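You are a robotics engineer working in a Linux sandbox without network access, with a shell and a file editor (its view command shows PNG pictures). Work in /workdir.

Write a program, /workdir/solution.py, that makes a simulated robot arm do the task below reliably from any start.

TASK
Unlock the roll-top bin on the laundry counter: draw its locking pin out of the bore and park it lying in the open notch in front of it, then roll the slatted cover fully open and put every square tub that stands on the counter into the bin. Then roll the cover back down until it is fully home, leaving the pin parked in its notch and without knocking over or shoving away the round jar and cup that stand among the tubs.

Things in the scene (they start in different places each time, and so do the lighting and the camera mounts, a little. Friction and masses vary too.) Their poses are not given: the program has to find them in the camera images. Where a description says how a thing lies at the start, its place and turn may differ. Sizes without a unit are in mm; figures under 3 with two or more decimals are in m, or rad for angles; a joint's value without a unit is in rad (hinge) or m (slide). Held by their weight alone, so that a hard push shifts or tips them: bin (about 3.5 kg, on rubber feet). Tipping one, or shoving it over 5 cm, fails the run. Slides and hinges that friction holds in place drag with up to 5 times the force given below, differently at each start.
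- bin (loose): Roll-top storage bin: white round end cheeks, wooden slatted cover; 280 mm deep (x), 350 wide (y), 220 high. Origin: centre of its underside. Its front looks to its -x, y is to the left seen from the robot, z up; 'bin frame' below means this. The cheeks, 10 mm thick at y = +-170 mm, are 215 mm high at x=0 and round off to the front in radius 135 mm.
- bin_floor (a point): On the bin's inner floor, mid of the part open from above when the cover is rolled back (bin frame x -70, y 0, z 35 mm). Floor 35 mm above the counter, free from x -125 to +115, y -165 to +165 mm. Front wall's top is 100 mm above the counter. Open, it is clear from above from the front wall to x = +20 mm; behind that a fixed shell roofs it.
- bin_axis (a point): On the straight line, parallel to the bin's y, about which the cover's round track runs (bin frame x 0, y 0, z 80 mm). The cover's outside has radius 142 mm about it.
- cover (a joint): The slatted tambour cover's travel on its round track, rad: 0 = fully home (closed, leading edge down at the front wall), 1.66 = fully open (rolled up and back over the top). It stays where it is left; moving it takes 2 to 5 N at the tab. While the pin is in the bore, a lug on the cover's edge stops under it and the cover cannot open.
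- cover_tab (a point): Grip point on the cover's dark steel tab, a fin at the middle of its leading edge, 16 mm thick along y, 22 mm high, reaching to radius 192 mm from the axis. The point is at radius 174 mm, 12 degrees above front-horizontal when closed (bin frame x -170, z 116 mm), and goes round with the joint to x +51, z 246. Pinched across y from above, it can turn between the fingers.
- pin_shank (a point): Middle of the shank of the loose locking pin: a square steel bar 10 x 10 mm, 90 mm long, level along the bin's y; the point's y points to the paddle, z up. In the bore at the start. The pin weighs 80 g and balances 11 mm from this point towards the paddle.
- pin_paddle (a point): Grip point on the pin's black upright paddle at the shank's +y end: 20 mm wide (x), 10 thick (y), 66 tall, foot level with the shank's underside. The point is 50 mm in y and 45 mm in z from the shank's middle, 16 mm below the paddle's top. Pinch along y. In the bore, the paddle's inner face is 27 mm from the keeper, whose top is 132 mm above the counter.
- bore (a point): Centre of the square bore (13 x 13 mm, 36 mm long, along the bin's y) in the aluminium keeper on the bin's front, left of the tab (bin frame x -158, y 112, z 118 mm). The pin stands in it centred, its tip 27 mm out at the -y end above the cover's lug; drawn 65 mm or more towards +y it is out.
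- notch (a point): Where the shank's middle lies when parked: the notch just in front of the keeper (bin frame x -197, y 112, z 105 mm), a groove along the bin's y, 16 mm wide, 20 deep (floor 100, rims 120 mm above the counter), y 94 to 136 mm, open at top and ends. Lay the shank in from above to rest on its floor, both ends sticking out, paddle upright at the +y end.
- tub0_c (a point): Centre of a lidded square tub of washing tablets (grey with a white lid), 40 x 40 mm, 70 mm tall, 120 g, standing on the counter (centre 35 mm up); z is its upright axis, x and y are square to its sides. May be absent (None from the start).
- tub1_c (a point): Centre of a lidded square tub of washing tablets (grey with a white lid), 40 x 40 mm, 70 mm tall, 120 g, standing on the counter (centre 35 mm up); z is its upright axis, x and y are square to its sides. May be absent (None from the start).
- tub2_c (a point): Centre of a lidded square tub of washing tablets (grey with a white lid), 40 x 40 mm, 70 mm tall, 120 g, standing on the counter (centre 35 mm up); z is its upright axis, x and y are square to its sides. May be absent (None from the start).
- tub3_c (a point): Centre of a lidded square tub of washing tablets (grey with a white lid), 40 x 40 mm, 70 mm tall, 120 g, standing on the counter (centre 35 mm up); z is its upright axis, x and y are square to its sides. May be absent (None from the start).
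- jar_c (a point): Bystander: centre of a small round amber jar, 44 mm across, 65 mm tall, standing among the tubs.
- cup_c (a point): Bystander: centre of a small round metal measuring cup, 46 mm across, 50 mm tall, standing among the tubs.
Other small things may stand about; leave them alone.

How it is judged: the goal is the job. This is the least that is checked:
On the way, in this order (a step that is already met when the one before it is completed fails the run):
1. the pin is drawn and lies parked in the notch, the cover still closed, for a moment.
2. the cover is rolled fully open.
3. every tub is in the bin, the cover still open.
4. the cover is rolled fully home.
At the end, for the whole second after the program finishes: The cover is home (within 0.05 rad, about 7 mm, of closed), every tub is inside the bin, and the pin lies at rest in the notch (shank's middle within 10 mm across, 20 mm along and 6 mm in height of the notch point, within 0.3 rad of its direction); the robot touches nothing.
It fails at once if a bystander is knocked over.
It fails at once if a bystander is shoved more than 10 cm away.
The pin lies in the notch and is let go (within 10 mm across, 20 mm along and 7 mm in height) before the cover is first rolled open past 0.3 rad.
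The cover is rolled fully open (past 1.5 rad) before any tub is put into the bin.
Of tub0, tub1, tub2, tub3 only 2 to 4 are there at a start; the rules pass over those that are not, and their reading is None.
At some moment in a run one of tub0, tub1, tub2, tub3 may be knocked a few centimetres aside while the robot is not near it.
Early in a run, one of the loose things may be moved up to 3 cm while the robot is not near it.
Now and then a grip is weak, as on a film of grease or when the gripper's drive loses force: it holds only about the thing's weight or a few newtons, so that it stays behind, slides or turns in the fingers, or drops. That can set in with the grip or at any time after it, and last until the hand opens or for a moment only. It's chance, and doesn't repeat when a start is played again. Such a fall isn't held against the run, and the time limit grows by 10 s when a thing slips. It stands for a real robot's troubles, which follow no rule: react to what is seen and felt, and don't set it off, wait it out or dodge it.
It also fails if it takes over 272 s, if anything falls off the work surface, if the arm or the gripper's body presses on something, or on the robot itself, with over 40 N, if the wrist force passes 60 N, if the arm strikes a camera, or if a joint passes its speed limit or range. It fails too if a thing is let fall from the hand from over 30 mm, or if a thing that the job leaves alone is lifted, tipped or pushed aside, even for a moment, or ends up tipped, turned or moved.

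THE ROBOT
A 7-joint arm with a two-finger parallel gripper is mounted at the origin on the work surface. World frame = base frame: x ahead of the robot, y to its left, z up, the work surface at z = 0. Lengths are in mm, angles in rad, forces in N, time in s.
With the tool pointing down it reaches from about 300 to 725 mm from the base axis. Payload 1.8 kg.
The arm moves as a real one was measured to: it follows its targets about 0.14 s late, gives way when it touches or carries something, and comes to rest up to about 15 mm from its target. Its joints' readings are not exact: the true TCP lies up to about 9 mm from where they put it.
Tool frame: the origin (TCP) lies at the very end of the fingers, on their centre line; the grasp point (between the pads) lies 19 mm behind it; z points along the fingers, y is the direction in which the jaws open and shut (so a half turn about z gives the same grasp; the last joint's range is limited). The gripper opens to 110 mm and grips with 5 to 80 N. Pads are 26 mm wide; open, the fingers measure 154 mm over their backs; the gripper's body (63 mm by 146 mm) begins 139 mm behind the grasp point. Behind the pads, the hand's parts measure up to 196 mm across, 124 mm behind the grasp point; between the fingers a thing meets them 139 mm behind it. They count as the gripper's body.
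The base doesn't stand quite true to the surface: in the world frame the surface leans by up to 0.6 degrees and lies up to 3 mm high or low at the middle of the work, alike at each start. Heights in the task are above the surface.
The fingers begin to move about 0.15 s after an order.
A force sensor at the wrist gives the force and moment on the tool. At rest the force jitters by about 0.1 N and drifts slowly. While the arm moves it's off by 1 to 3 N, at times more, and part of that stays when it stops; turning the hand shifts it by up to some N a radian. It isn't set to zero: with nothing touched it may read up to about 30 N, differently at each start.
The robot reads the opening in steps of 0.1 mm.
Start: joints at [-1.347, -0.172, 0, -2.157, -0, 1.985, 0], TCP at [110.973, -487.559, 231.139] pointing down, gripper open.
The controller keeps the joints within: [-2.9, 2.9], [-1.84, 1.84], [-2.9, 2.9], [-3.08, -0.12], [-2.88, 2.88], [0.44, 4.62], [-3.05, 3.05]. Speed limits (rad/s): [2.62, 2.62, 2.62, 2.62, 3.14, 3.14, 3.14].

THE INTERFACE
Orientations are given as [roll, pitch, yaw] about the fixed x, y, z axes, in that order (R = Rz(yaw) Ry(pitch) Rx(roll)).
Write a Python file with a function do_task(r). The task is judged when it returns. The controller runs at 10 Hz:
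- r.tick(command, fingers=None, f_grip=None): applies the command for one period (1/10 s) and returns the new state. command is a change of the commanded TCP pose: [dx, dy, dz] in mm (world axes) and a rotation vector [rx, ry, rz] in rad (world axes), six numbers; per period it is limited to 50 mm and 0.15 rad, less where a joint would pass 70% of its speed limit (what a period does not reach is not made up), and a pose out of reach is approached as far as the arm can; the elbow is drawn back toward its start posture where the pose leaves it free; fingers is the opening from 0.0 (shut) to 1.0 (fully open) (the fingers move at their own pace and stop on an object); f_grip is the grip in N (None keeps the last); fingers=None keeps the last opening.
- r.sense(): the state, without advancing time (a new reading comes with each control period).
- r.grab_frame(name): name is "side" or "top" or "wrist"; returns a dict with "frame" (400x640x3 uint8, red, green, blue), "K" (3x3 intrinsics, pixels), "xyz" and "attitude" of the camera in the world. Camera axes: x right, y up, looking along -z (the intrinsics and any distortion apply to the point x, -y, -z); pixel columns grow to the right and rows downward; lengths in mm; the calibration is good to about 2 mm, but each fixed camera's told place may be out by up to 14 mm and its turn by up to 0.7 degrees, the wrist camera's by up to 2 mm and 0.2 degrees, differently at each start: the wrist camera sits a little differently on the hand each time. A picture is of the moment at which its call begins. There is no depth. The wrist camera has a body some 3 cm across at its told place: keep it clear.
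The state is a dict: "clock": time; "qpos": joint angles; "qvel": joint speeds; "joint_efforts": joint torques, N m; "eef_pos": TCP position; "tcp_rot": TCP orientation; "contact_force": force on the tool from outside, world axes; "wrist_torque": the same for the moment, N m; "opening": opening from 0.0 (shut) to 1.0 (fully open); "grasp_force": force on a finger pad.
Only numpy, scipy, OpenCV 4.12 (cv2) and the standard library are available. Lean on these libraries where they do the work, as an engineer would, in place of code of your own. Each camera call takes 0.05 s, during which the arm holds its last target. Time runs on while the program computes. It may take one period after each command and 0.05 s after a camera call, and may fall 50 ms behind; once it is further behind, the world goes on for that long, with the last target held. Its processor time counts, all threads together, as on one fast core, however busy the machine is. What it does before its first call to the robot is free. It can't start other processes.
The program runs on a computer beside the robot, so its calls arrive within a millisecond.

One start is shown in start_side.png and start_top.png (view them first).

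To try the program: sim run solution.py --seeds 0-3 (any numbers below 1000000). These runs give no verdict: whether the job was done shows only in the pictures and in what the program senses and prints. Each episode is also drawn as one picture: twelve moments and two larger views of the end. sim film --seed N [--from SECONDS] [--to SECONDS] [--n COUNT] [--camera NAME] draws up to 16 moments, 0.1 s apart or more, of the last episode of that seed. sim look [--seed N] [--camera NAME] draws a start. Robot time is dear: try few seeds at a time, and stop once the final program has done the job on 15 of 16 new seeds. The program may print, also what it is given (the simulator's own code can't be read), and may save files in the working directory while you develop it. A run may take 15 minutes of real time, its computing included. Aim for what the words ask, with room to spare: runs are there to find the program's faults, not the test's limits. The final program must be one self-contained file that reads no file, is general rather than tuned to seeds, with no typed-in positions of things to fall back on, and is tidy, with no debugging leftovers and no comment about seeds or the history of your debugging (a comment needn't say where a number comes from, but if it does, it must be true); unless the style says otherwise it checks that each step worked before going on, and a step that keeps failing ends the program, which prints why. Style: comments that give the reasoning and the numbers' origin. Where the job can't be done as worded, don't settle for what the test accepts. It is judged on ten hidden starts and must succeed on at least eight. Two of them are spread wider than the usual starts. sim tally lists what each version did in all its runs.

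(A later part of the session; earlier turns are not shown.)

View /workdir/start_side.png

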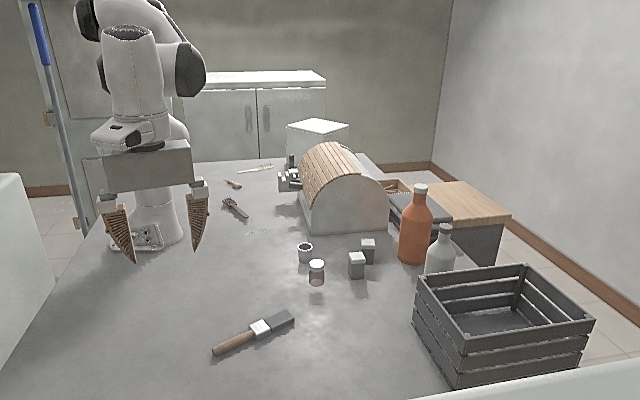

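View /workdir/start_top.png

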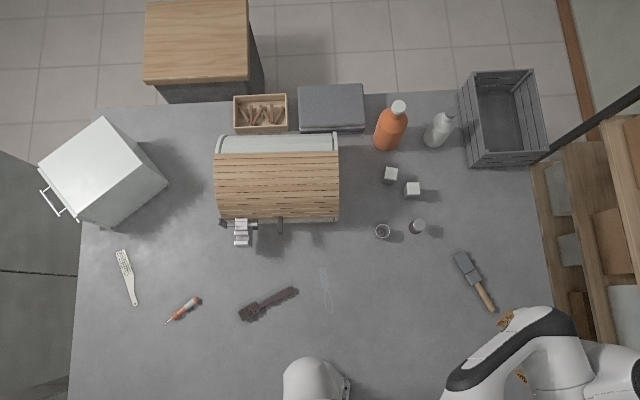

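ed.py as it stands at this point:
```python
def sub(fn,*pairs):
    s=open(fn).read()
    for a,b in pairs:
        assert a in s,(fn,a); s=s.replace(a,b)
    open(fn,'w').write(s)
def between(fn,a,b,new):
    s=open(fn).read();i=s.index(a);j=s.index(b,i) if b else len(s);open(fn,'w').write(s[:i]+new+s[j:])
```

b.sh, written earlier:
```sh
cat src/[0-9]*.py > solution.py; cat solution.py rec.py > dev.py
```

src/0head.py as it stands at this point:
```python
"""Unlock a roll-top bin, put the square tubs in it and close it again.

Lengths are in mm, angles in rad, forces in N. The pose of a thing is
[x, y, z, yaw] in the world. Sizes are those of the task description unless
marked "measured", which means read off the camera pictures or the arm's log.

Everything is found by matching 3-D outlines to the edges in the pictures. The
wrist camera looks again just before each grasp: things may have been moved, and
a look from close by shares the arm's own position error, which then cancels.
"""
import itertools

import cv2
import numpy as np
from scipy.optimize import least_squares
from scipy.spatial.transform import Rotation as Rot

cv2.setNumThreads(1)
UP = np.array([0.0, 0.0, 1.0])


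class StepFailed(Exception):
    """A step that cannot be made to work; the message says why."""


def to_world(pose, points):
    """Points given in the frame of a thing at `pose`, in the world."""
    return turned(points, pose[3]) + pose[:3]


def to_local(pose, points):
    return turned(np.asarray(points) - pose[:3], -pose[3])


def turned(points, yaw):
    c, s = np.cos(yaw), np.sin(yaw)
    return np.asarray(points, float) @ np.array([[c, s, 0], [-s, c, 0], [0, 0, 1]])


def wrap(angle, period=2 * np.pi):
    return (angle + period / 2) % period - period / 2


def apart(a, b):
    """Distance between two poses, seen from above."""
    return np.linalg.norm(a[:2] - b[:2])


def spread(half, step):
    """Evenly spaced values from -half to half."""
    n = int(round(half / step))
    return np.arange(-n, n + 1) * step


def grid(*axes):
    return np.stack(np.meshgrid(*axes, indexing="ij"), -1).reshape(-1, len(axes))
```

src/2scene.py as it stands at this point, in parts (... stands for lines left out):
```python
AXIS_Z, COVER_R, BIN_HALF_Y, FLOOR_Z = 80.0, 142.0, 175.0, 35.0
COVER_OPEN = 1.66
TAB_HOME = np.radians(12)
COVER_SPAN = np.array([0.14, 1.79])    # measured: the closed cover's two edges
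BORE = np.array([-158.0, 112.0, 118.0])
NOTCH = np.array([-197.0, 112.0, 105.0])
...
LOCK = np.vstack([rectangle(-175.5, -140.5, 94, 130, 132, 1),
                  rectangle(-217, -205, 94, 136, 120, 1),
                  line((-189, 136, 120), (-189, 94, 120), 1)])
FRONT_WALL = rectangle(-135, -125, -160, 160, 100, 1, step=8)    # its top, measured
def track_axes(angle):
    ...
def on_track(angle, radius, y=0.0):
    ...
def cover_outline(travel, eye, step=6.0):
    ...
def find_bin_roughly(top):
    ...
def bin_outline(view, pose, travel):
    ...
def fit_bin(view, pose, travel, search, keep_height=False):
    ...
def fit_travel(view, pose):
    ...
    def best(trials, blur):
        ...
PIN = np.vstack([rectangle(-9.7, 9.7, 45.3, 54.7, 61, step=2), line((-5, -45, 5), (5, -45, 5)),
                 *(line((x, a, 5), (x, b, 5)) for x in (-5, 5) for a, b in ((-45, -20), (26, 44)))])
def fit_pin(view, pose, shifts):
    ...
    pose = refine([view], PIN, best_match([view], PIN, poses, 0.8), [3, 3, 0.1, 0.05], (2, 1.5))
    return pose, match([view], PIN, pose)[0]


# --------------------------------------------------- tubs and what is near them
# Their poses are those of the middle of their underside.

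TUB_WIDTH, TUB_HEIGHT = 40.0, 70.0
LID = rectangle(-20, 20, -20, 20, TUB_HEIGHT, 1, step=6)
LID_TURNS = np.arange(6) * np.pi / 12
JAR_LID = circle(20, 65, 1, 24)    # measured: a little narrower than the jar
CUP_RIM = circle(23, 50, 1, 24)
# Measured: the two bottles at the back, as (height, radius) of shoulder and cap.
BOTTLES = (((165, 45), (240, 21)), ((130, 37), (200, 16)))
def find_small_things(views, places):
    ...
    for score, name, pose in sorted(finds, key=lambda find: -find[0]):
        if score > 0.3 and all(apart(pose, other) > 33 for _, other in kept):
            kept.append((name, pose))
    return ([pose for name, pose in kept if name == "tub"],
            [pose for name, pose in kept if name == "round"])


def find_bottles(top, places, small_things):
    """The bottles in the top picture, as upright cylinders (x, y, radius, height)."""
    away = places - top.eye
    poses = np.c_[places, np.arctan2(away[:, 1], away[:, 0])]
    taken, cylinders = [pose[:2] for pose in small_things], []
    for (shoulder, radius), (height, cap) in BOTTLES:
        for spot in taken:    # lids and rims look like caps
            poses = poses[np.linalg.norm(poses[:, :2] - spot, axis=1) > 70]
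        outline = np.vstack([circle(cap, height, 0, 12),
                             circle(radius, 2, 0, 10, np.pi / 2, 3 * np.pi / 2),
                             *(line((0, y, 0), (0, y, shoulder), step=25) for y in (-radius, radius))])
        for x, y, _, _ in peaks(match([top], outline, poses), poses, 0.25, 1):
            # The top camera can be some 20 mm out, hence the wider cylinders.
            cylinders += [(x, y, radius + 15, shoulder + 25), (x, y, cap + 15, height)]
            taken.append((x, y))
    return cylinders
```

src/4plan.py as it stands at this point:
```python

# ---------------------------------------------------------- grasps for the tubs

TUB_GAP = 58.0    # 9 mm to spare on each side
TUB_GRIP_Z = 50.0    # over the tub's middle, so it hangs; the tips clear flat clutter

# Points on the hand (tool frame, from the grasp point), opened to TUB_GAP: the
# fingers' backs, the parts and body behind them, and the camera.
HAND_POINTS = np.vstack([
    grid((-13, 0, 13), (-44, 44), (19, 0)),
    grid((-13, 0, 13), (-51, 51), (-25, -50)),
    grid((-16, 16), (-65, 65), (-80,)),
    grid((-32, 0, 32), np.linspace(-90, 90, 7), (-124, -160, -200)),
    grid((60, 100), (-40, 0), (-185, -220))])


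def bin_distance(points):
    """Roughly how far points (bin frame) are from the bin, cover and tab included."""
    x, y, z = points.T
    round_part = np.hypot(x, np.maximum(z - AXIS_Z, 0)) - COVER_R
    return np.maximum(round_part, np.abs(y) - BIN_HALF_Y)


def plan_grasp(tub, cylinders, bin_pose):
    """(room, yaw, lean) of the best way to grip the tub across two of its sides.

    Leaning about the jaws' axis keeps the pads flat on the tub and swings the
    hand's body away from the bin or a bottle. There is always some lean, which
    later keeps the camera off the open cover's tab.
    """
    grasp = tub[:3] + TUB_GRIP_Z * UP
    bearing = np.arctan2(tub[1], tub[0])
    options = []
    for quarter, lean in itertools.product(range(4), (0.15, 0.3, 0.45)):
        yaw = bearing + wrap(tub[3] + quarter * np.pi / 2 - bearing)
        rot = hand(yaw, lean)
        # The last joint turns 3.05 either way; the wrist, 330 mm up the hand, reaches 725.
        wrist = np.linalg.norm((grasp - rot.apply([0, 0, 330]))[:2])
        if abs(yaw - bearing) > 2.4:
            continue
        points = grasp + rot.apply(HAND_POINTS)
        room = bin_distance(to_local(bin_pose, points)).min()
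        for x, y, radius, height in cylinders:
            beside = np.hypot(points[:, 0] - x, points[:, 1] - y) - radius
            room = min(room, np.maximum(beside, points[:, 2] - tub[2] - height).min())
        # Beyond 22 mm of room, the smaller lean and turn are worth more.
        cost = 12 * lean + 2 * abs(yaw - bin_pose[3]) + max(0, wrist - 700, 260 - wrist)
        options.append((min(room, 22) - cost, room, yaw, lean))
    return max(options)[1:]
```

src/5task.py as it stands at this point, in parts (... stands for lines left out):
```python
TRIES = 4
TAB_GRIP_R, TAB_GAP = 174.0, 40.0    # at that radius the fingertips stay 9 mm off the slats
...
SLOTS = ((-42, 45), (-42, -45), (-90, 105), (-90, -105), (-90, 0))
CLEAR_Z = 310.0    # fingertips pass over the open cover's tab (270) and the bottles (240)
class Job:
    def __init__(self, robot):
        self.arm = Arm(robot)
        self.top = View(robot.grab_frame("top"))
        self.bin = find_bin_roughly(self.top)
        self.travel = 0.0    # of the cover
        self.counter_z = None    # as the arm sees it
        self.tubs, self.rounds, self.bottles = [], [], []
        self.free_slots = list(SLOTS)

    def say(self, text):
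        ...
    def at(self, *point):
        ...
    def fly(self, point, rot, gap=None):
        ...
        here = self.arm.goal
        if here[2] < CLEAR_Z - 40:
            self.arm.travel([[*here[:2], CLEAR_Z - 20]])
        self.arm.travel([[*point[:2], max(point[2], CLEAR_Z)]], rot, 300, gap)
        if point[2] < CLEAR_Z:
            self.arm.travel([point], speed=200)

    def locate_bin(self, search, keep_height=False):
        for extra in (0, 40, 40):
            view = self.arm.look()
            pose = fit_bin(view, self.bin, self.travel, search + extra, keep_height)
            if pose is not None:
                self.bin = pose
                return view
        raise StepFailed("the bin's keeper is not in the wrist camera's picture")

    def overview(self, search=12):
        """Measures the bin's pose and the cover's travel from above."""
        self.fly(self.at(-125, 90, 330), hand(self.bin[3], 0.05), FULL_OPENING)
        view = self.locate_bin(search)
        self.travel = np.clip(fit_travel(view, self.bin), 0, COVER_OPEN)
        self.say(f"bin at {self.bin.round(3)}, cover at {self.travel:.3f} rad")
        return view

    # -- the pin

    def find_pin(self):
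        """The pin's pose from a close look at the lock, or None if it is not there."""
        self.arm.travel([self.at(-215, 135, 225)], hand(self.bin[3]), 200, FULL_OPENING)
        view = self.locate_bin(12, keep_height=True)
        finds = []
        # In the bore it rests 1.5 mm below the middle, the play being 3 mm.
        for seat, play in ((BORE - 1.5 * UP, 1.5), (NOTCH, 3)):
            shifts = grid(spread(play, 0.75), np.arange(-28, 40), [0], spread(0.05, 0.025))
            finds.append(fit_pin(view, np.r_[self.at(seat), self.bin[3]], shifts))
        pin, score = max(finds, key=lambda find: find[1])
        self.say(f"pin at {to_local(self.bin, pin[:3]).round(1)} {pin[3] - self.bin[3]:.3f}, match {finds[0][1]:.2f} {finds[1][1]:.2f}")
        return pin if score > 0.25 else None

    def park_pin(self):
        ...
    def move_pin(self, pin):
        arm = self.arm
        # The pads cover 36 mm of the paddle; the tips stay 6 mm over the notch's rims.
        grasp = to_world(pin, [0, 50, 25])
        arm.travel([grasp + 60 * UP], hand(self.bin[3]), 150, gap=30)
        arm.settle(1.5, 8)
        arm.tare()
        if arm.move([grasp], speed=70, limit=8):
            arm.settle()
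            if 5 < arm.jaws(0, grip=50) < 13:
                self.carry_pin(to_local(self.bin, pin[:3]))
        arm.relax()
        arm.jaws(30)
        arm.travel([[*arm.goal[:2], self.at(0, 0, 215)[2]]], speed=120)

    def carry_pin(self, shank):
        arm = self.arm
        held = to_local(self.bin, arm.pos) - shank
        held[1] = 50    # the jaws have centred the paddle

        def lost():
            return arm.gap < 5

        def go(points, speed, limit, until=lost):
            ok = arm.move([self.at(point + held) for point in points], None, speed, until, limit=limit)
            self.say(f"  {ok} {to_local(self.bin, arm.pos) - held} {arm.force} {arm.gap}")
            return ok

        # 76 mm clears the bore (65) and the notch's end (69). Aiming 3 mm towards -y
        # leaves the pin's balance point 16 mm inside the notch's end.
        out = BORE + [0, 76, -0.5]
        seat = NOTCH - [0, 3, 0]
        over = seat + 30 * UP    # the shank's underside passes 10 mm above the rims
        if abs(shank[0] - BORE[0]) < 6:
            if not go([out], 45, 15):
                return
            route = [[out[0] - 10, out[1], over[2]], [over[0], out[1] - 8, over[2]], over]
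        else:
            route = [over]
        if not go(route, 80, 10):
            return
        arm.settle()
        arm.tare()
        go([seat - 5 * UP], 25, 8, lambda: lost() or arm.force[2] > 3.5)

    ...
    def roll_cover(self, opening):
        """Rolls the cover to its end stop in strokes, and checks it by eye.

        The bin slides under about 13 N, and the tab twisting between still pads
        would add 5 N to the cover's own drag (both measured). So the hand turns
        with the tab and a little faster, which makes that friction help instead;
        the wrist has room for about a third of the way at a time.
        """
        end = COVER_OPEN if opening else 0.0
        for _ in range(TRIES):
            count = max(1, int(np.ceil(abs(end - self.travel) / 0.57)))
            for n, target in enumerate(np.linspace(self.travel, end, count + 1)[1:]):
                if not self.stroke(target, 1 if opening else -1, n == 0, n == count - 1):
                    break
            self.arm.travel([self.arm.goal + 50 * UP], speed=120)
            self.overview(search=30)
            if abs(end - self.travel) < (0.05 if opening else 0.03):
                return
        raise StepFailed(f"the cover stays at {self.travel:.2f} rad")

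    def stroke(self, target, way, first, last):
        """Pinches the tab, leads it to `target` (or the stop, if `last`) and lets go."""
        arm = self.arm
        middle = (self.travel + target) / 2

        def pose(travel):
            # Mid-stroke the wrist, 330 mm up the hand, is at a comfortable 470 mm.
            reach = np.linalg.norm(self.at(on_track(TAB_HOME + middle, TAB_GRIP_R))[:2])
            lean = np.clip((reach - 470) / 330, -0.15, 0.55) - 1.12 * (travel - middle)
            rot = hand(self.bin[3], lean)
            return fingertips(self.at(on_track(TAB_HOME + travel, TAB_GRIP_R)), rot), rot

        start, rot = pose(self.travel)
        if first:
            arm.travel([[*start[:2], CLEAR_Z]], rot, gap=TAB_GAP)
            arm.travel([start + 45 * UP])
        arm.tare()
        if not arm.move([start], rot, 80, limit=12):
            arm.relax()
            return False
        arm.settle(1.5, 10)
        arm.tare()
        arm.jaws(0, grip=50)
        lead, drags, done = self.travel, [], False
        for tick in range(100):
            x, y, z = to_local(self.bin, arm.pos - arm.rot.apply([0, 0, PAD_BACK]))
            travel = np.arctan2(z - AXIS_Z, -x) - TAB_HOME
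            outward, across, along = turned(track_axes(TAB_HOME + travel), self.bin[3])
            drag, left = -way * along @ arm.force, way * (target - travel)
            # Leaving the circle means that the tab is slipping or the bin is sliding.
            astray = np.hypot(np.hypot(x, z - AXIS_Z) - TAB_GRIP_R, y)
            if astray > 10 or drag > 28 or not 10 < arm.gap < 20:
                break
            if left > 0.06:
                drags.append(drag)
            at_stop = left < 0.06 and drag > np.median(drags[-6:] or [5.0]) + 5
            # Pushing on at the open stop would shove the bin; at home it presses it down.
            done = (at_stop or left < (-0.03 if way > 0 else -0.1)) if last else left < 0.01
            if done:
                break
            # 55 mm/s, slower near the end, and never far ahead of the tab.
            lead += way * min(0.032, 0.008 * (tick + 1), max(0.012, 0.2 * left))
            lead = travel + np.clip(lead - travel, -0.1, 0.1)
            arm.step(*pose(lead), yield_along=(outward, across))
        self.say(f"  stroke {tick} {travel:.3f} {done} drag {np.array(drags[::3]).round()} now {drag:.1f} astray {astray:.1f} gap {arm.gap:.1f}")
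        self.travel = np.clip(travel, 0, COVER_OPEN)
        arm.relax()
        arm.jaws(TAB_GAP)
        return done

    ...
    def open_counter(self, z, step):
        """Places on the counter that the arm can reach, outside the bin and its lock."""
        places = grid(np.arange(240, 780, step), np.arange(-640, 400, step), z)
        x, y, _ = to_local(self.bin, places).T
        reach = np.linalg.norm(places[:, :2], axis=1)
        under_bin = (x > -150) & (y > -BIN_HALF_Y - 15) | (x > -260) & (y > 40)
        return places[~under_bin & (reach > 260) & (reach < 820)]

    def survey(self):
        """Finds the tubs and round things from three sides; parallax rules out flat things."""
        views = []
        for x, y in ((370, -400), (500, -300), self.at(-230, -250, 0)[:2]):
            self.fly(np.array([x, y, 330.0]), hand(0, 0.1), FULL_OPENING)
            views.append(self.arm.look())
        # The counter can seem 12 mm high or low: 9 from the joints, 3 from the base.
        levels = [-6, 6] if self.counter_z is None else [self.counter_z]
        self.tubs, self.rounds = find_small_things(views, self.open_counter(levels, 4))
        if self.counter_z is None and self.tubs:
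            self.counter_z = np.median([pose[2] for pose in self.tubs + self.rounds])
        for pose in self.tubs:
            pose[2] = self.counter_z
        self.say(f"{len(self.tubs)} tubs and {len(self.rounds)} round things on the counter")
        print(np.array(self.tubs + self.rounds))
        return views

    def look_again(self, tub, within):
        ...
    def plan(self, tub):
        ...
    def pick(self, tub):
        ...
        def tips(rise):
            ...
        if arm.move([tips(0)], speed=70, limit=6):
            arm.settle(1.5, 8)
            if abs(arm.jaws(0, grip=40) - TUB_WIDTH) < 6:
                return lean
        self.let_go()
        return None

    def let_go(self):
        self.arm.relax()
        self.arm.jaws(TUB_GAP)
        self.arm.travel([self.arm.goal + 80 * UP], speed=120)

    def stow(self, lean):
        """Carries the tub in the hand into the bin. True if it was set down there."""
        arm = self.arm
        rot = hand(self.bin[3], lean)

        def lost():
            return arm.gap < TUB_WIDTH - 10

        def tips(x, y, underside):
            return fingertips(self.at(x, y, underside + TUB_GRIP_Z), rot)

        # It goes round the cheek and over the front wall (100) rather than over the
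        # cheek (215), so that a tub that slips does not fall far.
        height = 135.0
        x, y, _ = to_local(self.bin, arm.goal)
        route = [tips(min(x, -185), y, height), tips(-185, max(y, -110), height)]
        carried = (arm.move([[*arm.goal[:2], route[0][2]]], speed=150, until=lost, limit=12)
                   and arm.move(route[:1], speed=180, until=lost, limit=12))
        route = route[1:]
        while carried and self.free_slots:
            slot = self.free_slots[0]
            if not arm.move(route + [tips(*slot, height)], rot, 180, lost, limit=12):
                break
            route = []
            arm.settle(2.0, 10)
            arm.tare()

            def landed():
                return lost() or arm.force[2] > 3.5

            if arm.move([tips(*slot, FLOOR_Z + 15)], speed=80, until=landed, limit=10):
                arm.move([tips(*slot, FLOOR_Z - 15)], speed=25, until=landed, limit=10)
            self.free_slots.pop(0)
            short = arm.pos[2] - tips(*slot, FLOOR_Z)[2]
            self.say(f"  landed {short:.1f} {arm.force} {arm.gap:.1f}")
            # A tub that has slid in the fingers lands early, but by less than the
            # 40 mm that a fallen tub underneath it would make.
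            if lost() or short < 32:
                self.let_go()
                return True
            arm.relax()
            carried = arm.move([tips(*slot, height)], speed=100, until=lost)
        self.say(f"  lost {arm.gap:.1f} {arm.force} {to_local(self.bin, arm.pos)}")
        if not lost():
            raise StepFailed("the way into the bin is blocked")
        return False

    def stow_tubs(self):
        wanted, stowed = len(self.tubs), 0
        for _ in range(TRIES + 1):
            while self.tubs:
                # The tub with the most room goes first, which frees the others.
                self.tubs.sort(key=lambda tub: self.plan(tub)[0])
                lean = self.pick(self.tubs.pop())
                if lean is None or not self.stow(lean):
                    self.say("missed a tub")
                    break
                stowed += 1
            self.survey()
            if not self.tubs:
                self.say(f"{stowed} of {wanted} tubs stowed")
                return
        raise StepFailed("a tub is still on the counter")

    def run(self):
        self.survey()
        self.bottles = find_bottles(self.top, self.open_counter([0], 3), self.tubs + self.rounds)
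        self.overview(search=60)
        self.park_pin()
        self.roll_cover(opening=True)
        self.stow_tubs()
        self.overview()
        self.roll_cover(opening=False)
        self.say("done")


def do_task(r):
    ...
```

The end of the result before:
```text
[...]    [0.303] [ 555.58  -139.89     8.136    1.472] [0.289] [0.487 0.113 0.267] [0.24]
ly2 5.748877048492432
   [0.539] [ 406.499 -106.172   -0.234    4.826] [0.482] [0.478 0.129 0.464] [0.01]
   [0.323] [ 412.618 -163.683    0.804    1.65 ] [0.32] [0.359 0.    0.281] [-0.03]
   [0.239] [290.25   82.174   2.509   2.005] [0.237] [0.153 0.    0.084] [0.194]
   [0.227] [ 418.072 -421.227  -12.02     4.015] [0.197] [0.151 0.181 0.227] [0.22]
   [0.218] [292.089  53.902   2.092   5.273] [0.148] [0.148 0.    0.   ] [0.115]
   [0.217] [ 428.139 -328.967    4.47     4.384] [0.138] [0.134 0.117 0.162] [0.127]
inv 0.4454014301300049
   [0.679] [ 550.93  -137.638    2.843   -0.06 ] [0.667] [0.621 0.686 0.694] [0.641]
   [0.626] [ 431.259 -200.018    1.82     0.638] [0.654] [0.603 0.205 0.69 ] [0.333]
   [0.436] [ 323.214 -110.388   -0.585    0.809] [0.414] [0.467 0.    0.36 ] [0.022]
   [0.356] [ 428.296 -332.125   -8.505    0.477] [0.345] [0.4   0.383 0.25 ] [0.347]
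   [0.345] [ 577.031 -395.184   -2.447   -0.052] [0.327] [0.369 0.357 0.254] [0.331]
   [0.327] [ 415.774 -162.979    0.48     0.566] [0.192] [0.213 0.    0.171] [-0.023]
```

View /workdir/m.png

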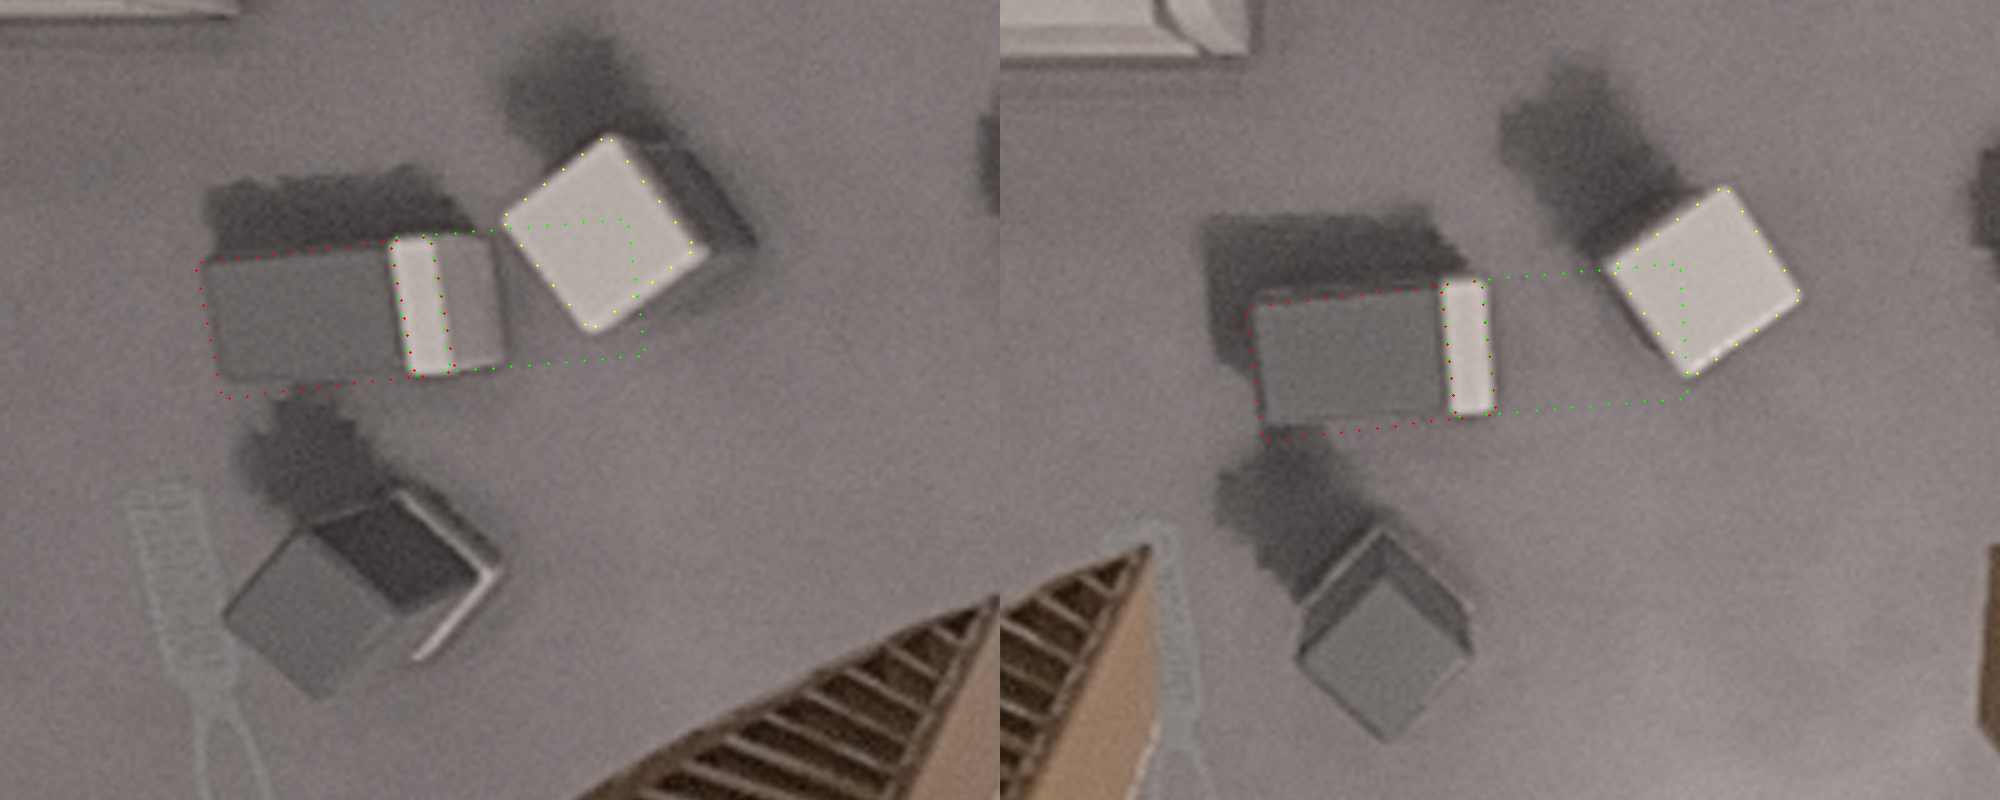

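```bash
cd /workdir; python3 - <<'E'
from ed import *
sub('src/0head.py',("import itertools\n","import itertools\nfrom collections import namedtuple\n"))
between('src/2scene.py','TUB_WIDTH, TUB','def find_bottles','''TUB_WIDTH = 40.0

# How a thing looks from above, the turns to try it at, the turn after which it
# can be gripped the same way, and the height to grip it at.
Shape = namedtuple("Shape", "name outline turns period grip_z")
Thing = namedtuple("Thing", "shape pose")
QUARTER = np.arange(6) * np.pi / 12
# Gripped above its middle it hangs upright, and the fingertips clear flat clutter.
UPRIGHT = Shape("upright", rectangle(-20, 20, -20, 20, 70, 1, 6), QUARTER, np.pi / 2, 50.0)
# Measured: the grey body is 37 wide and the white lid 12 thick.
UPTURNED = Shape("upturned", rectangle(-18.5, 18.5, -18.5, 18.5, 70, 0, 6), QUARTER, np.pi / 2, 50.0)
LYING = Shape("lying", np.vstack([rectangle(23, 35, -20, 20, 40, 1, 6),
                                  line((-35, -18.5, 39), (-35, 18.5, 39), step=6),
                                  *(line((-35, y, 39), (23, y, 39), step=6) for y in (-18.5, 18.5))]),
              np.arange(28) * np.pi / 14, np.pi, 34.0)
JAR = Shape("jar", circle(20, 65, 1, 24), [0], None, None)    # its lid, measured
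CUP = Shape("cup", circle(23, 50, 1, 24), [0], None, None)
# Measured: the two bottles at the back, as (height, radius) of shoulder and cap.
BOTTLES = (((165, 45), (240, 21)), ((130, 37), (200, 16)))


def find_things(views, places, shapes, earlier_views=()):
    """Things of these shapes at any of `places` (x, y, z), the clearest first.

    A lid's square also fits a circle of its size fairly well, and the other way
    round, so each find is given the shape that fits it best. With
    `earlier_views`, only what was not there then is returned.
    """
    finds = []
    for shape in shapes:
        poses = np.vstack([np.c_[places, np.full(len(places), turn)] for turn in shape.turns])
        for pose in peaks(match(views, shape.outline[::2], poses, 1.5), poses, 0.18, 10):
            # One view says little about height.
            pose = refine(views, shape.outline, pose, [3, 3, 3 if len(views) > 1 else 0.1, 0.2])
            score = match(views, shape.outline, pose)[0]
            if score > 0.28 and match(earlier_views, shape.outline, pose)[0] < score / 2:
                finds.append((score, Thing(shape, pose)))
    kept = []
    for score, thing in sorted(finds, key=lambda find: -find[0]):
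        if all(apart(thing.pose, other.pose) > 33 for other in kept):
            kept.append(thing)
            print("     ", thing.shape.name, thing.pose, round(score, 2))
    return kept


''')
sub('src/2scene.py',("[pose[:2] for pose in small_things]","[thing.pose[:2] for thing in small_things]"))
between('src/4plan.py','TUB_GRIP_Z','\n# Points','')
sub('src/4plan.py',("    grasp = tub[:3] + TUB_GRIP_Z * UP\n    bearing = np.arctan2(tub[1], tub[0])","    grasp = tub.pose[:3] + tub.shape.grip_z * UP\n    bearing = np.arctan2(grasp[1], grasp[0])"),
("for quarter, lean in itertools.product(range(4), (0.15, 0.3, 0.45)):","for turn, lean in grid(np.arange(0, 6, tub.shape.period), (0.15, 0.3, 0.45)):"),("tub[3] + quarter * np.pi / 2","tub.pose[3] + turn"),("- tub[2] -","- tub.pose[2] -"))
between('src/5task.py','    def locate_bin','    # -- the pin','''    def locate_bin(self, view, search, keep_height=True):
        for extra in (0, 40):
            pose = fit_bin(view, self.bin, self.travel, search + extra, keep_height)
            if pose is not None:
                self.bin = pose
                return
        raise StepFailed("the bin's keeper is not in the wrist camera's picture")

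    def overview(self, first=False):
        """Measures the bin's pose and the cover's travel from above.

        Height and travel look alike from there, so the height is measured only
        the first time, when the cover is known to be home.
        """
        for _ in range(3):
            before = self.bin
            self.fly(self.at(-105, 90, 340), hand(self.bin[3], 0.05), FULL_OPENING)
            view = self.arm.look()
            # The top camera can be 25 mm out, and the bin may be moved 30 mm early on.
            self.locate_bin(view, 60 if first else 12, keep_height=not first)
            if not first:
                self.travel = np.clip(fit_travel(view, self.bin), 0, COVER_OPEN)
                self.locate_bin(view, 12)
            if apart(before, self.bin) < 15:    # else part of it may be out of the picture
                break
        self.say(f"bin at {self.bin.round(3)}, cover at {self.travel:.3f} rad")

''')
sub('src/5task.py',("        view = self.locate_bin(12, keep_height=True)\n","        view = self.arm.look()\n        self.locate_bin(view, 12)\n"),("self.overview(search=30)","self.overview()"),("self.overview(search=60)","self.overview(first=True)"),
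("seat - 5 * UP","seat - 9 * UP"),("score > 0.25","score > 0.38"),
("        self.travel = 0.0    # of the cover\n","        self.travel = 0.0    # of the cover\n        self.drags = [5.0]    # the forces it has taken to roll it\n"),
("lead, drags, done = self.travel, [], False","lead, done = self.travel, False"),
('''            x, y, z = to_local(self.bin, arm.pos - arm.rot.apply([0, 0, PAD_BACK]))
            travel = np.arctan2(z - AXIS_Z, -x) - TAB_HOME
''','''            travel, astray = self.pads_on_track()
'''),('''            astray = np.hypot(np.hypot(x, z - AXIS_Z) - TAB_GRIP_R, y)
            if astray > 10 or drag > 28 or not 10 < arm.gap < 20:''','''            if astray > 8 or drag > 22 or not 8 < arm.gap < 20:'''),
('''            if left > 0.06:
                drags.append(drag)
            at_stop = left < 0.06 and drag > np.median(drags[-6:] or [5.0]) + 5
''','''            if left > 0.2 and tick > 5:
                self.drags.append(drag)
            at_stop = left < 0.2 and drag > np.median(self.drags[-6:]) + 6
'''),("np.array(drags[::3]).round()","np.array(self.drags[-12::3]).round()"),
('''        self.travel = np.clip(travel, 0, COVER_OPEN)
        arm.relax()
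''','''        arm.relax()
        self.travel = np.clip(self.pads_on_track()[0], 0, COVER_OPEN)
        print("      relaxed", self.pads_on_track())
'''),
("    def stroke(self","""    def pads_on_track(self):
        \"\"\"The cover travel that the pads are at, and how far they are off the tab's circle.\"\"\"
        x, y, z = to_local(self.bin, self.arm.pos - self.arm.rot.apply([0, 0, PAD_BACK]))
        return (np.arctan2(z - AXIS_Z, -x) - TAB_HOME,
                np.hypot(np.hypot(x, z - AXIS_Z) - TAB_GRIP_R, y))

    def stroke(self"""),
("        self.tubs, self.rounds, self.bottles = [], [], []\n","        self.first_views = None\n        self.tubs, self.rounds, self.bottles = [], [], []\n"))
between('src/5task.py','    def survey','    def let_go','''    def survey(self, expected=0):
        """Finds the tubs and round things from three sides; parallax rules out flat things."""
        views = []
        for x, y in ((370, -400), (500, -300), self.at(-230, -250, 0)[:2]):
            self.fly(np.array([x, y, 330.0]), hand(0, 0.1), FULL_OPENING)
            views.append(self.arm.look())
        # The counter can seem 12 mm high or low: 9 from the joints, 3 from the base.
        levels = [-6, 6] if self.counter_z is None else [self.counter_z]
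        things = find_things(views, self.open_counter(levels, 4), (UPRIGHT, JAR, CUP))
        if not things:
            raise StepFailed("nothing can be made out on the counter")
        if self.counter_z is None:
            self.counter_z, self.first_views = np.median([t.pose[2] for t in things]), views
        self.tubs = [thing for thing in things if thing.shape is UPRIGHT]
        self.rounds = [thing for thing in things if thing.shape is not UPRIGHT]
        if len(self.tubs) < expected:
            # A fallen tub is grey on grey, and the paintbrush looks much like one;
            # but the brush was there from the start.
            fallen = find_things(views, self.open_counter(levels, 5), (LYING, UPTURNED),
                                 self.first_views)
            fallen = [tub for tub in fallen if all(apart(tub.pose, t.pose) > 25 for t in things)]
            self.tubs += fallen[:expected - len(self.tubs)]
        for tub in self.tubs:
            tub.pose[2] = self.counter_z
        self.say(f"on the counter: {[thing.shape.name for thing in self.tubs + self.rounds]}")

    def look_again(self, tub, within):
        """The tub from close by, if it is still within that distance of its place."""
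        places = tub.pose[:3] + grid(spread(within + 15, 3), spread(within + 15, 3), [0])
        things = find_things([self.arm.look()], places, (tub.shape, JAR, CUP))
        tubs = [thing for thing in things
                if thing.shape is tub.shape and apart(thing.pose, tub.pose) < within]
        return min(tubs, key=lambda thing: apart(thing.pose, tub.pose), default=None)

    def plan(self, tub):
        # 28 mm reaches a tub's corners, and gives the round things 5 mm to spare.
        others = [(*other.pose[:2], 28, 70) for other in self.tubs + self.rounds
                  if apart(other.pose, tub.pose) > 35]
        return plan_grasp(tub, others + self.bottles, self.bin)

    def pick(self, tub):
        """Grips the tub and returns the hand's lean, or None if that did not work."""
        arm = self.arm
        _, yaw, lean = self.plan(tub)
        self.fly(tub.pose[:3] + 290 * UP, hand(yaw, lean), FULL_OPENING)
        tub = self.look_again(tub, 60)    # it may have been knocked aside
        if tub is None:
            return None
        room, yaw, lean = self.plan(tub)
        self.say(f"tub at {tub.pose.round(2)}: {room:.0f} mm of room, yaw {yaw:.2f} lean {lean}")
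        rot = hand(yaw, lean)

        def tips(rise):
            return fingertips(tub.pose[:3] + (tub.shape.grip_z + rise) * UP, rot)

        arm.travel([tips(255)], rot, gap=TUB_GAP)
        arm.travel([tips(80)], speed=200)
        tub = self.look_again(tub, 15)
        if tub is None:
            return None
        rot = hand(yaw + wrap(tub.pose[3] - yaw, tub.shape.period), lean)
        arm.travel([tips(60)], rot, 80)
        arm.settle(1.5, 10)
        arm.tare()
        if arm.move([tips(0)], speed=70, limit=6):
            arm.settle(1.5, 8)
            if abs(arm.jaws(0, grip=40) - TUB_WIDTH) < 6:
                return lean
        self.let_go()
        return None

''')
sub('src/5task.py',("def stow(self, lean):","def stow(self, shape, lean):"),("underside + TUB_GRIP_Z","underside + shape.grip_z"),
("            slot = self.free_slots[0]\n","            # A tub on its side is 70 long, and must keep off the front wall.\n            slot = np.maximum(self.free_slots[0], (-80 if shape is LYING else -90, -np.inf))\n"),
('''                self.tubs.sort(key=lambda tub: self.plan(tub)[0])
                lean = self.pick(self.tubs.pop())
                if lean is None or not self.stow(lean):''','''                self.tubs.sort(key=lambda tub: self.plan(tub)[0])
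                tub = self.tubs.pop()
                lean = self.pick(tub)
                if lean is None or not self.stow(tub.shape, lean):'''),("            self.survey()\n            if not","            self.survey(wanted - stowed)\n            if not"),("FLOOR_Z - 15","FLOOR_Z - 20"))
E
sh b.sh; time sim run dev.py --seeds 0-3
```

```text
seed 0: ran (170.46 s, 6.61 s of it while the program computed)
  peaks (forces smoothed over 0.04 s; joint_speed as a share of its limit): {'wrist_N': 10.91, 'joint_speed': 0.52}
  printed:
          jar [ 598.124 -218.076    1.337    0.   ] 0.72
          upright [ 483.137 -208.371    0.417    0.962] 0.72
          upright [ 434.353 -316.731   -0.982    0.32 ] 0.69
          cup [ 333.28  -307.712    1.542   -0.   ] 0.68
          upright [ 547.941 -333.216    1.716    0.486] 0.67
          upright [ 403.717 -172.769   -0.044    0.096] 0.65
       7.0 s  on the counter: ['upright', 'upright', 'upright', 'upright', 'jar', 'cup']
      12.2 s  bin at [591.287  48.755   6.903  -0.116], cover at 0.000 rad
      14.2 s  pin at [-157.9  111.8  116.5] 0.001, match 0.72 0.25
      20.2 s    True [-157.994  187.228  117.016] [-0.412 -0.114 -0.768] 7.852307692307692
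      22.2 s    True [-198.659  111.992  135.264] [-1.015  0.424 -1.368] 7.852307692307692
      25.7 s    False [-196.45   109.163  103.226] [-1.112 -0.092  5.462] 7.852307692307692
      29.0 s  pin at [-195.3  107.9  105. ] 0.010, match 0.21 0.54
      29.0 s  pin parked
      35.1 s    stroke 22 0.550 True drag [5. 5. 4. 5.] now 3.1 astray 1.8 gap 13.7
          relaxed (np.float64(0.5659079861405436), np.float64(1.8349030987507562))
      40.8 s    stroke 21 1.104 True drag [4. 5. 5. 5.] now 2.8 astray 2.7 gap 13.9
          relaxed (np.float64(1.1316256209676911), np.float64(2.7601007230147663))
      46.7 s    stroke 23 1.629 True drag [3. 4. 3. 3.] now 10.1 astray 2.9 gap 13.9
          relaxed (np.float64(1.6284921974289601), np.float64(3.035263873057908))
      50.2 s  bin at [592.64   49.839   6.903  -0.114], cover at 1.660 rad
          upright [ 481.615 -323.817    0.876    0.438] 0.71
      53.5 s  missed a tub
          jar [ 598.557 -217.668    1.159   -0.022] 0.77
          upright [ 483.372 -208.206    0.743    0.968] 0.72
          upright [ 481.774 -323.336   -0.124    0.446] 0.68
          cup [ 333.43  -307.412    1.558   -0.   ] 0.68
          upright [ 403.946 -172.621    0.949    0.084] 0.67
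          upright [ 434.445 -316.643   -0.25     0.301] 0.65
      58.7 s  on the counter: ['upright', 'upright', 'upright', 'upright', 'jar', 'cup']
          upright [ 481.996 -324.075    0.877    0.444] 0.73
          upright [ 434.445 -317.515    0.876    0.301] 0.66
      61.9 s  tub at [ 482.   -324.07    0.88    0.44]: 4 mm of room, yaw 0.44 lean 0.15
          upright [ 481.381 -324.773    0.88     0.457] 0.7
      77.0 s    landed -1.6 [-0.751 -0.003  3.839] 37.9
          upright [ 434.54  -317.058    0.876    0.328] 0.72
      82.7 s  tub at [ 434.54 -317.06    0.88    0.33]: 45 mm of room, yaw 0.33 lean 0.15
          upright [ 433.712 -317.562    0.876    0.324] 0.63
      96.9 s    landed -2.7 [-2.132 -0.393  5.629] 38.0
          upright [ 484.499 -209.075    0.878    0.951] 0.74
          upright [ 405.789 -173.46     0.876    0.09 ] 0.55
     102.2 s  tub at [ 484.5  -209.08    0.88    0.95]: 8 mm of room, yaw 0.95 lean 0.15
          upright [ 484.181 -209.286    0.88     0.962] 0.69
     116.8 s    landed -1.8 [-1.641 -0.924  3.845] 37.9
          upright [ 404.539 -172.203    0.877    0.083] 0.72
     122.4 s  tub at [ 404.54 -172.2     0.88    0.08]: 21 mm of room, yaw 0.08 lean 0.15
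          upright [ 404.411 -172.85     0.88     0.059] 0.63
     135.5 s    landed -4.8 [-2.885 -0.777  8.349] 38.0
          jar [ 598.492 -217.555    1.806   -0.   ] 0.78
          cup [ 333.509 -307.276    1.423   -0.   ] 0.71
     143.8 s  on the counter: ['jar', 'cup']
     143.8 s  4 of 4 tubs stowed
     146.7 s  bin at [592.527  48.679   6.903  -0.111], cover at 1.660 rad
     153.0 s    stroke 22 1.115 True drag [3. 5. 7. 6.] now 6.3 astray 1.5 gap 13.9
          relaxed (np.float64(1.080951722595849), np.float64(1.47181550437291))
     158.7 s    stroke 21 0.563 True drag [6. 5. 6. 4.] now 4.7 astray 0.6 gap 13.9
          relaxed (np.float64(0.5380265264670536), np.float64(0.5434197097976345))
     164.6 s    stroke 24 0.023 True drag [4. 4. 3. 5.] now 10.2 astray 1.1 gap 13.7
          relaxed (np.float64(0.024360433854638208), np.float64(1.0241008565694119))
     168.9 s  bin at [590.836  49.662   6.903  -0.117], cover at 0.005 rad
     168.9 s  done
    d/r_288016.pk
seed 1: ran (133.11 s, 5.51 s of it while the program computed)
  peaks (forces smoothed over 0.04 s; joint_speed as a share of its limit): {'wrist_N': 10.2, 'joint_speed': 0.56}
  printed:
          jar [ 542.694 -201.278    1.289    0.121] 0.66
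          cup [ 475.315 -382.991    0.635   -0.   ] 0.64
          upright [ 496.704 -108.333   -0.922    0.68 ] 0.64
          upright [ 528.369 -447.295   -2.364    1.18 ] 0.6
       6.4 s  on the counter: ['upright', 'upright', 'jar', 'cup']
      12.6 s  bin at [588.507 192.385   9.182   0.107], cover at 0.000 rad
      14.7 s  pin at [-158.   111.8  116.5] 0.001, match 0.66 0.21
      20.4 s    True [-157.79   186.959  117.013] [-0.399 -0.126 -1.087] 7.852307692307692
      22.4 s    True [-197.602  110.468  135.169] [-0.253  0.106 -0.817] 7.852307692307692
      25.9 s    False [-196.697  109.165  103.109] [-0.592 -0.363  5.628] 7.852307692307692
      29.2 s  pin at [-195.7  108.6  105. ] 0.007, match 0.24 0.62
      29.2 s  pin parked
      35.2 s    stroke 22 0.550 True drag [5. 5. 6. 5.] now 4.1 astray 2.5 gap 13.7
          relaxed (np.float64(0.5667003831601074), np.float64(2.49524230550216))
      41.0 s    stroke 21 1.104 True drag [6. 5. 3. 4.] now 2.2 astray 2.8 gap 13.9
          relaxed (np.float64(1.1328938689544057), np.float64(2.8911295630724547))
      46.5 s    stroke 19 1.637 True drag [4. 4. 2. 2.] now 11.7 astray 4.0 gap 13.9
          relaxed (np.float64(1.6380715066782405), np.float64(4.167338471762069))
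      50.0 s  bin at [589.69  194.174   9.182   0.108], cover at 1.655 rad
          cup [ 474.384 -381.134   -0.143   -0.   ] 0.73
          upright [ 528.764 -445.463   -0.143    1.16 ] 0.71
      54.3 s  tub at [ 528.76 -445.46   -0.14    1.16]: 28 mm of room, yaw -0.41 lean 0.15
          upright [ 528.414 -445.275   -0.138    1.175] 0.67
      70.6 s    landed -3.4 [-0.761 -0.908  4.446] 38.0
          upright [457.287 -50.2    -0.144   0.675] 0.68
      76.0 s  missed a tub
          cup [ 475.652 -382.667    0.374    0.   ] 0.67
          upright [457.689 -49.594   0.356   0.663] 0.65
          jar [ 543.091 -201.033    0.97    -0.146] 0.65
      81.4 s  on the counter: ['upright', 'cup', 'jar']
          upright [458.214 -50.671  -0.144   0.658] 0.72
      84.0 s  tub at [458.21 -50.67  -0.14   0.66]: 25 mm of room, yaw 0.66 lean 0.15
          upright [457.46  -51.025  -0.141   0.665] 0.63
      97.5 s    landed -6.6 [-2.251 -0.071  6.921] 37.9
          cup [ 475.578 -382.773    0.123   -0.   ] 0.66
          jar [ 543.007 -201.011    1.21    -0.167] 0.65
     106.7 s  on the counter: ['cup', 'jar']
     106.7 s  2 of 2 tubs stowed
     109.7 s  bin at [589.713 194.004   9.182   0.107], cover at 1.655 rad
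     115.7 s    stroke 23 1.103 True drag [2. 5. 6. 6.] now 5.1 astray 3.0 gap 13.9
          relaxed (np.float64(1.0692179999473526), np.float64(3.0226917361242487))
     121.4 s    stroke 21 0.555 True drag [6. 5. 5. 4.] now 4.8 astray 2.0 gap 13.9
          relaxed (np.float64(0.529978076904343), np.float64(1.980904876807037))
     127.4 s    stroke 25 0.009 True drag [6. 6. 3. 2.] now 10.2 astray 0.8 gap 13.7
          relaxed (np.float64(0.010551552988562002), np.float64(0.8637741710844762))
     131.7 s  bin at [587.791 194.692   9.182   0.101], cover at 0.005 rad
     131.7 s  done
    d/r_260652.pk
seed 2: ran (147.67 s, 5.92 s of it while the program computed)
  peaks (forces smoothed over 0.04 s; joint_speed as a share of its limit): {'wrist_N': 11.41, 'joint_speed': 0.52}
  printed:
          upright [ 663.628 -239.974    6.044    0.368] 0.69
          jar [ 326.194 -190.021   -1.233    0.17 ] 0.67
          upright [ 463.519 -310.809   -0.808   -0.116] 0.67
          upright [ 581.916 -171.466   -3.929    0.391] 0.59
          cup [ 468.418 -431.122    1.69     0.008] 0.56
       7.3 s  on the counter: ['upright', 'upright', 'upright', 'jar', 'cup']
      12.7 s  bin at [581.966 119.362   4.213  -0.1  ], cover at 0.000 rad
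      15.0 s  pin at [-158.   112.2  116.5] 0.000, match 0.67 0.24
      20.7 s    True [-157.889  187.107  117.044] [ 0.415  0.771 -0.91 ] 7.852307692307692
      22.7 s    True [-198.257  111.045  135.178] [ 0.061  0.449 -0.721] 7.852307692307692
      26.1 s    False [-196.828  109.136  102.722] [-0.781 -1.058  5.879] 7.852307692307692
      29.4 s  pin at [-196.2  107.5  105. ] 0.001, match 0.17 0.75
      29.4 s  pin parked
      35.5 s    stroke 22 0.549 True drag [5. 5. 5. 5.] now 4.3 astray 2.5 gap 13.7
          relaxed (np.float64(0.5655753676382389), np.float64(2.5295578297175862))
      41.2 s    stroke 21 1.105 True drag [5. 5. 4. 4.] now 2.6 astray 3.4 gap 13.9
          relaxed (np.float64(1.133676400591675), np.float64(3.5132933612280026))
      47.0 s    stroke 22 1.619 True drag [3. 2. 2. 2.] now 9.1 astray 3.2 gap 13.9
          relaxed (np.float64(1.61838542908264), np.float64(3.291307754651853))
      50.5 s  bin at [583.817 120.432   4.213  -0.095], cover at 1.660 rad
          upright [ 664.55  -234.081   -0.807    0.368] 0.76
      54.1 s  tub at [ 664.55 -234.08   -0.81    0.37]: 40 mm of room, yaw -1.20 lean 0.15
          upright [ 663.838 -233.902   -0.8      0.35 ] 0.75
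      69.9 s    landed -1.6 [-0.899 -0.337  3.538] 38.0
          upright [ 463.544 -309.425   -0.807   -0.138] 0.73
      75.8 s  tub at [ 463.54 -309.42   -0.81   -0.14]: 42 mm of room, yaw -0.14 lean 0.15
          upright [ 462.787 -309.665   -0.804   -0.106] 0.61
      90.8 s    landed -2.8 [-0.106 -0.038  4.072] 39.0
          upright [ 553.794 -135.687   -0.807    0.362] 0.71
      95.9 s  tub at [ 553.79 -135.69   -0.81    0.36]: 9 mm of room, yaw 0.36 lean 0.45
          upright [ 552.893 -136.333   -0.799    0.336] 0.72
     111.3 s    landed -2.1 [-0.7   -0.624  4.233] 37.9
          jar [ 326.917 -189.486   -0.544   -0.186] 0.66
          cup [ 468.523 -430.899    1.337   -0.   ] 0.58
     120.9 s  on the counter: ['jar', 'cup']
     120.9 s  3 of 3 tubs stowed
     123.9 s  bin at [583.675 120.178   4.213  -0.095], cover at 1.660 rad
     130.5 s    stroke 23 1.109 True drag [2. 6. 6. 6.] now 6.2 astray 0.5 gap 13.5
          relaxed (np.float64(1.080107433717255), np.float64(0.4114763158405233))
     136.2 s    stroke 21 0.560 True drag [6. 4. 4. 4.] now 3.2 astray 1.4 gap 13.4
          relaxed (np.float64(0.536484515018615), np.float64(1.4249135709038576))
     142.0 s    stroke 23 0.039 True drag [4. 3. 4. 3.] now 11.2 astray 2.8 gap 13.0
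          relaxed (np.float64(0.04129646638531981), np.float64(2.729813582057024))
     146.2 s  bin at [580.27  119.207   4.213  -0.107], cover at 0.020 rad
     146.2 s  done
    d/r_279130.pk
seed 3: ran (134.55 s, 7.3 s of it while the program computed)
  peaks (forces smoothed over 0.04 s; joint_speed as a share of its limit): {'wrist_N': 10.66, 'joint_speed': 0.57}
  printed:
          jar [ 479.936 -218.549    1.476    0.148] 0.73
          upright [ 457.296 -291.206   -1.348    1.109] 0.68
          upright [ 555.752 -388.389   -0.244    1.359] 0.64
       7.9 s  on the counter: ['upright', 'upright', 'jar']
      13.4 s  bin at [607.992 159.486   6.359   0.02 ], cover at 0.000 rad
      15.6 s  pin at [-157.8  112.1  116.5] -0.006, match 0.71 0.26
      21.4 s    True [-157.928  187.133  117.091] [ 0.088  0.439 -0.642] 7.852307692307692
      23.4 s    True [-197.73   110.544  135.179] [ 0.859  0.129 -0.929] 7.852307692307692
      26.9 s    False [-196.746  109.141  102.661] [-0.61  -0.953  5.209] 7.852307692307692
      30.2 s  pin at [-196.   107.8  105. ] 0.003, match 0.23 0.71
      30.2 s  pin parked
      36.3 s    stroke 22 0.549 True drag [5. 5. 6. 4.] now 3.5 astray 1.8 gap 13.7
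          relaxed (np.float64(0.5655136685929214), np.float64(1.8197218687576204))
      42.0 s    stroke 21 1.102 True drag [6. 4. 4. 3.] now 2.5 astray 2.6 gap 13.9
          relaxed (np.float64(1.129421057042174), np.float64(2.643522656095485))
      47.8 s    stroke 22 1.624 True drag [3. 2. 3. 2.] now 9.0 astray 4.0 gap 13.9
          relaxed (np.float64(1.623863187903548), np.float64(4.086503007715849))
      51.3 s  bin at [609.613 160.695   6.359   0.024], cover at 1.660 rad
          upright [ 555.328 -387.157   -0.244    1.345] 0.7
      55.2 s  tub at [ 555.33 -387.16   -0.24    1.34]: 62 mm of room, yaw -0.23 lean 0.15
          upright [ 554.613 -387.614   -0.242    1.353] 0.58
      71.5 s    landed -1.6 [-1.011 -1.086  5.983] 38.0
          upright [ 433.249 -230.648   -0.244    0.703] 0.72
          jar [ 480.98  -217.908   -0.244   -0.039] 0.68
      77.3 s  missed a tub
          jar [ 480.3   -217.286    1.218    0.132] 0.74
          upright [ 432.92  -229.639   -0.365    0.689] 0.69
      82.7 s  on the counter: ['upright', 'jar']
          upright [ 433.129 -230.8     -0.242    0.704] 0.73
          jar [ 480.646 -218.1     -0.244   -0.047] 0.67
      85.2 s  tub at [ 433.13 -230.8    -0.24    0.7 ]: 10 mm of room, yaw 0.70 lean 0.15
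          upright [ 432.731 -230.854   -0.238    0.689] 0.74
      99.3 s    landed -2.6 [-0.809  0.244  4.52 ] 37.9
          jar [ 480.514 -216.983    1.185    0.166] 0.73
     108.3 s  on the counter: ['jar']
     108.3 s  2 of 2 tubs stowed
     111.4 s  bin at [609.582 160.836   6.359   0.026], cover at 1.660 rad
     117.2 s    stroke 23 1.108 True drag [1. 6. 6. 8.] now 5.0 astray 1.3 gap 13.9
          relaxed (np.float64(1.0733589011214708), np.float64(1.3075554040480901))
     123.0 s    stroke 21 0.562 True drag [8. 5. 5. 7.] now 4.7 astray 0.8 gap 13.9
          relaxed (np.float64(0.5378387431497735), np.float64(0.7421490928637048))
     128.8 s    stroke 23 0.039 True drag [7. 5. 5. 5.] now 10.6 astray 1.6 gap 13.7
          relaxed (np.float64(0.040852640662164375), np.float64(1.6263622053423723))
     133.1 s  bin at [607.988 160.6     6.359   0.019], cover at 0.000 rad
     133.1 s  done
    d/r_291227.pk
seed 0 drawn, picture: /workdir/pics/film_10_0.png
seed 1 drawn, picture: /workdir/pics/film_10_1.png
seed 2 drawn, picture: /workdir/pics/film_10_2.png
seed 3 drawn, picture: /workdir/pics/film_10_3.png
4 run

real	4m28.819s
user	0m0.041s
sys	0m0.024s
```

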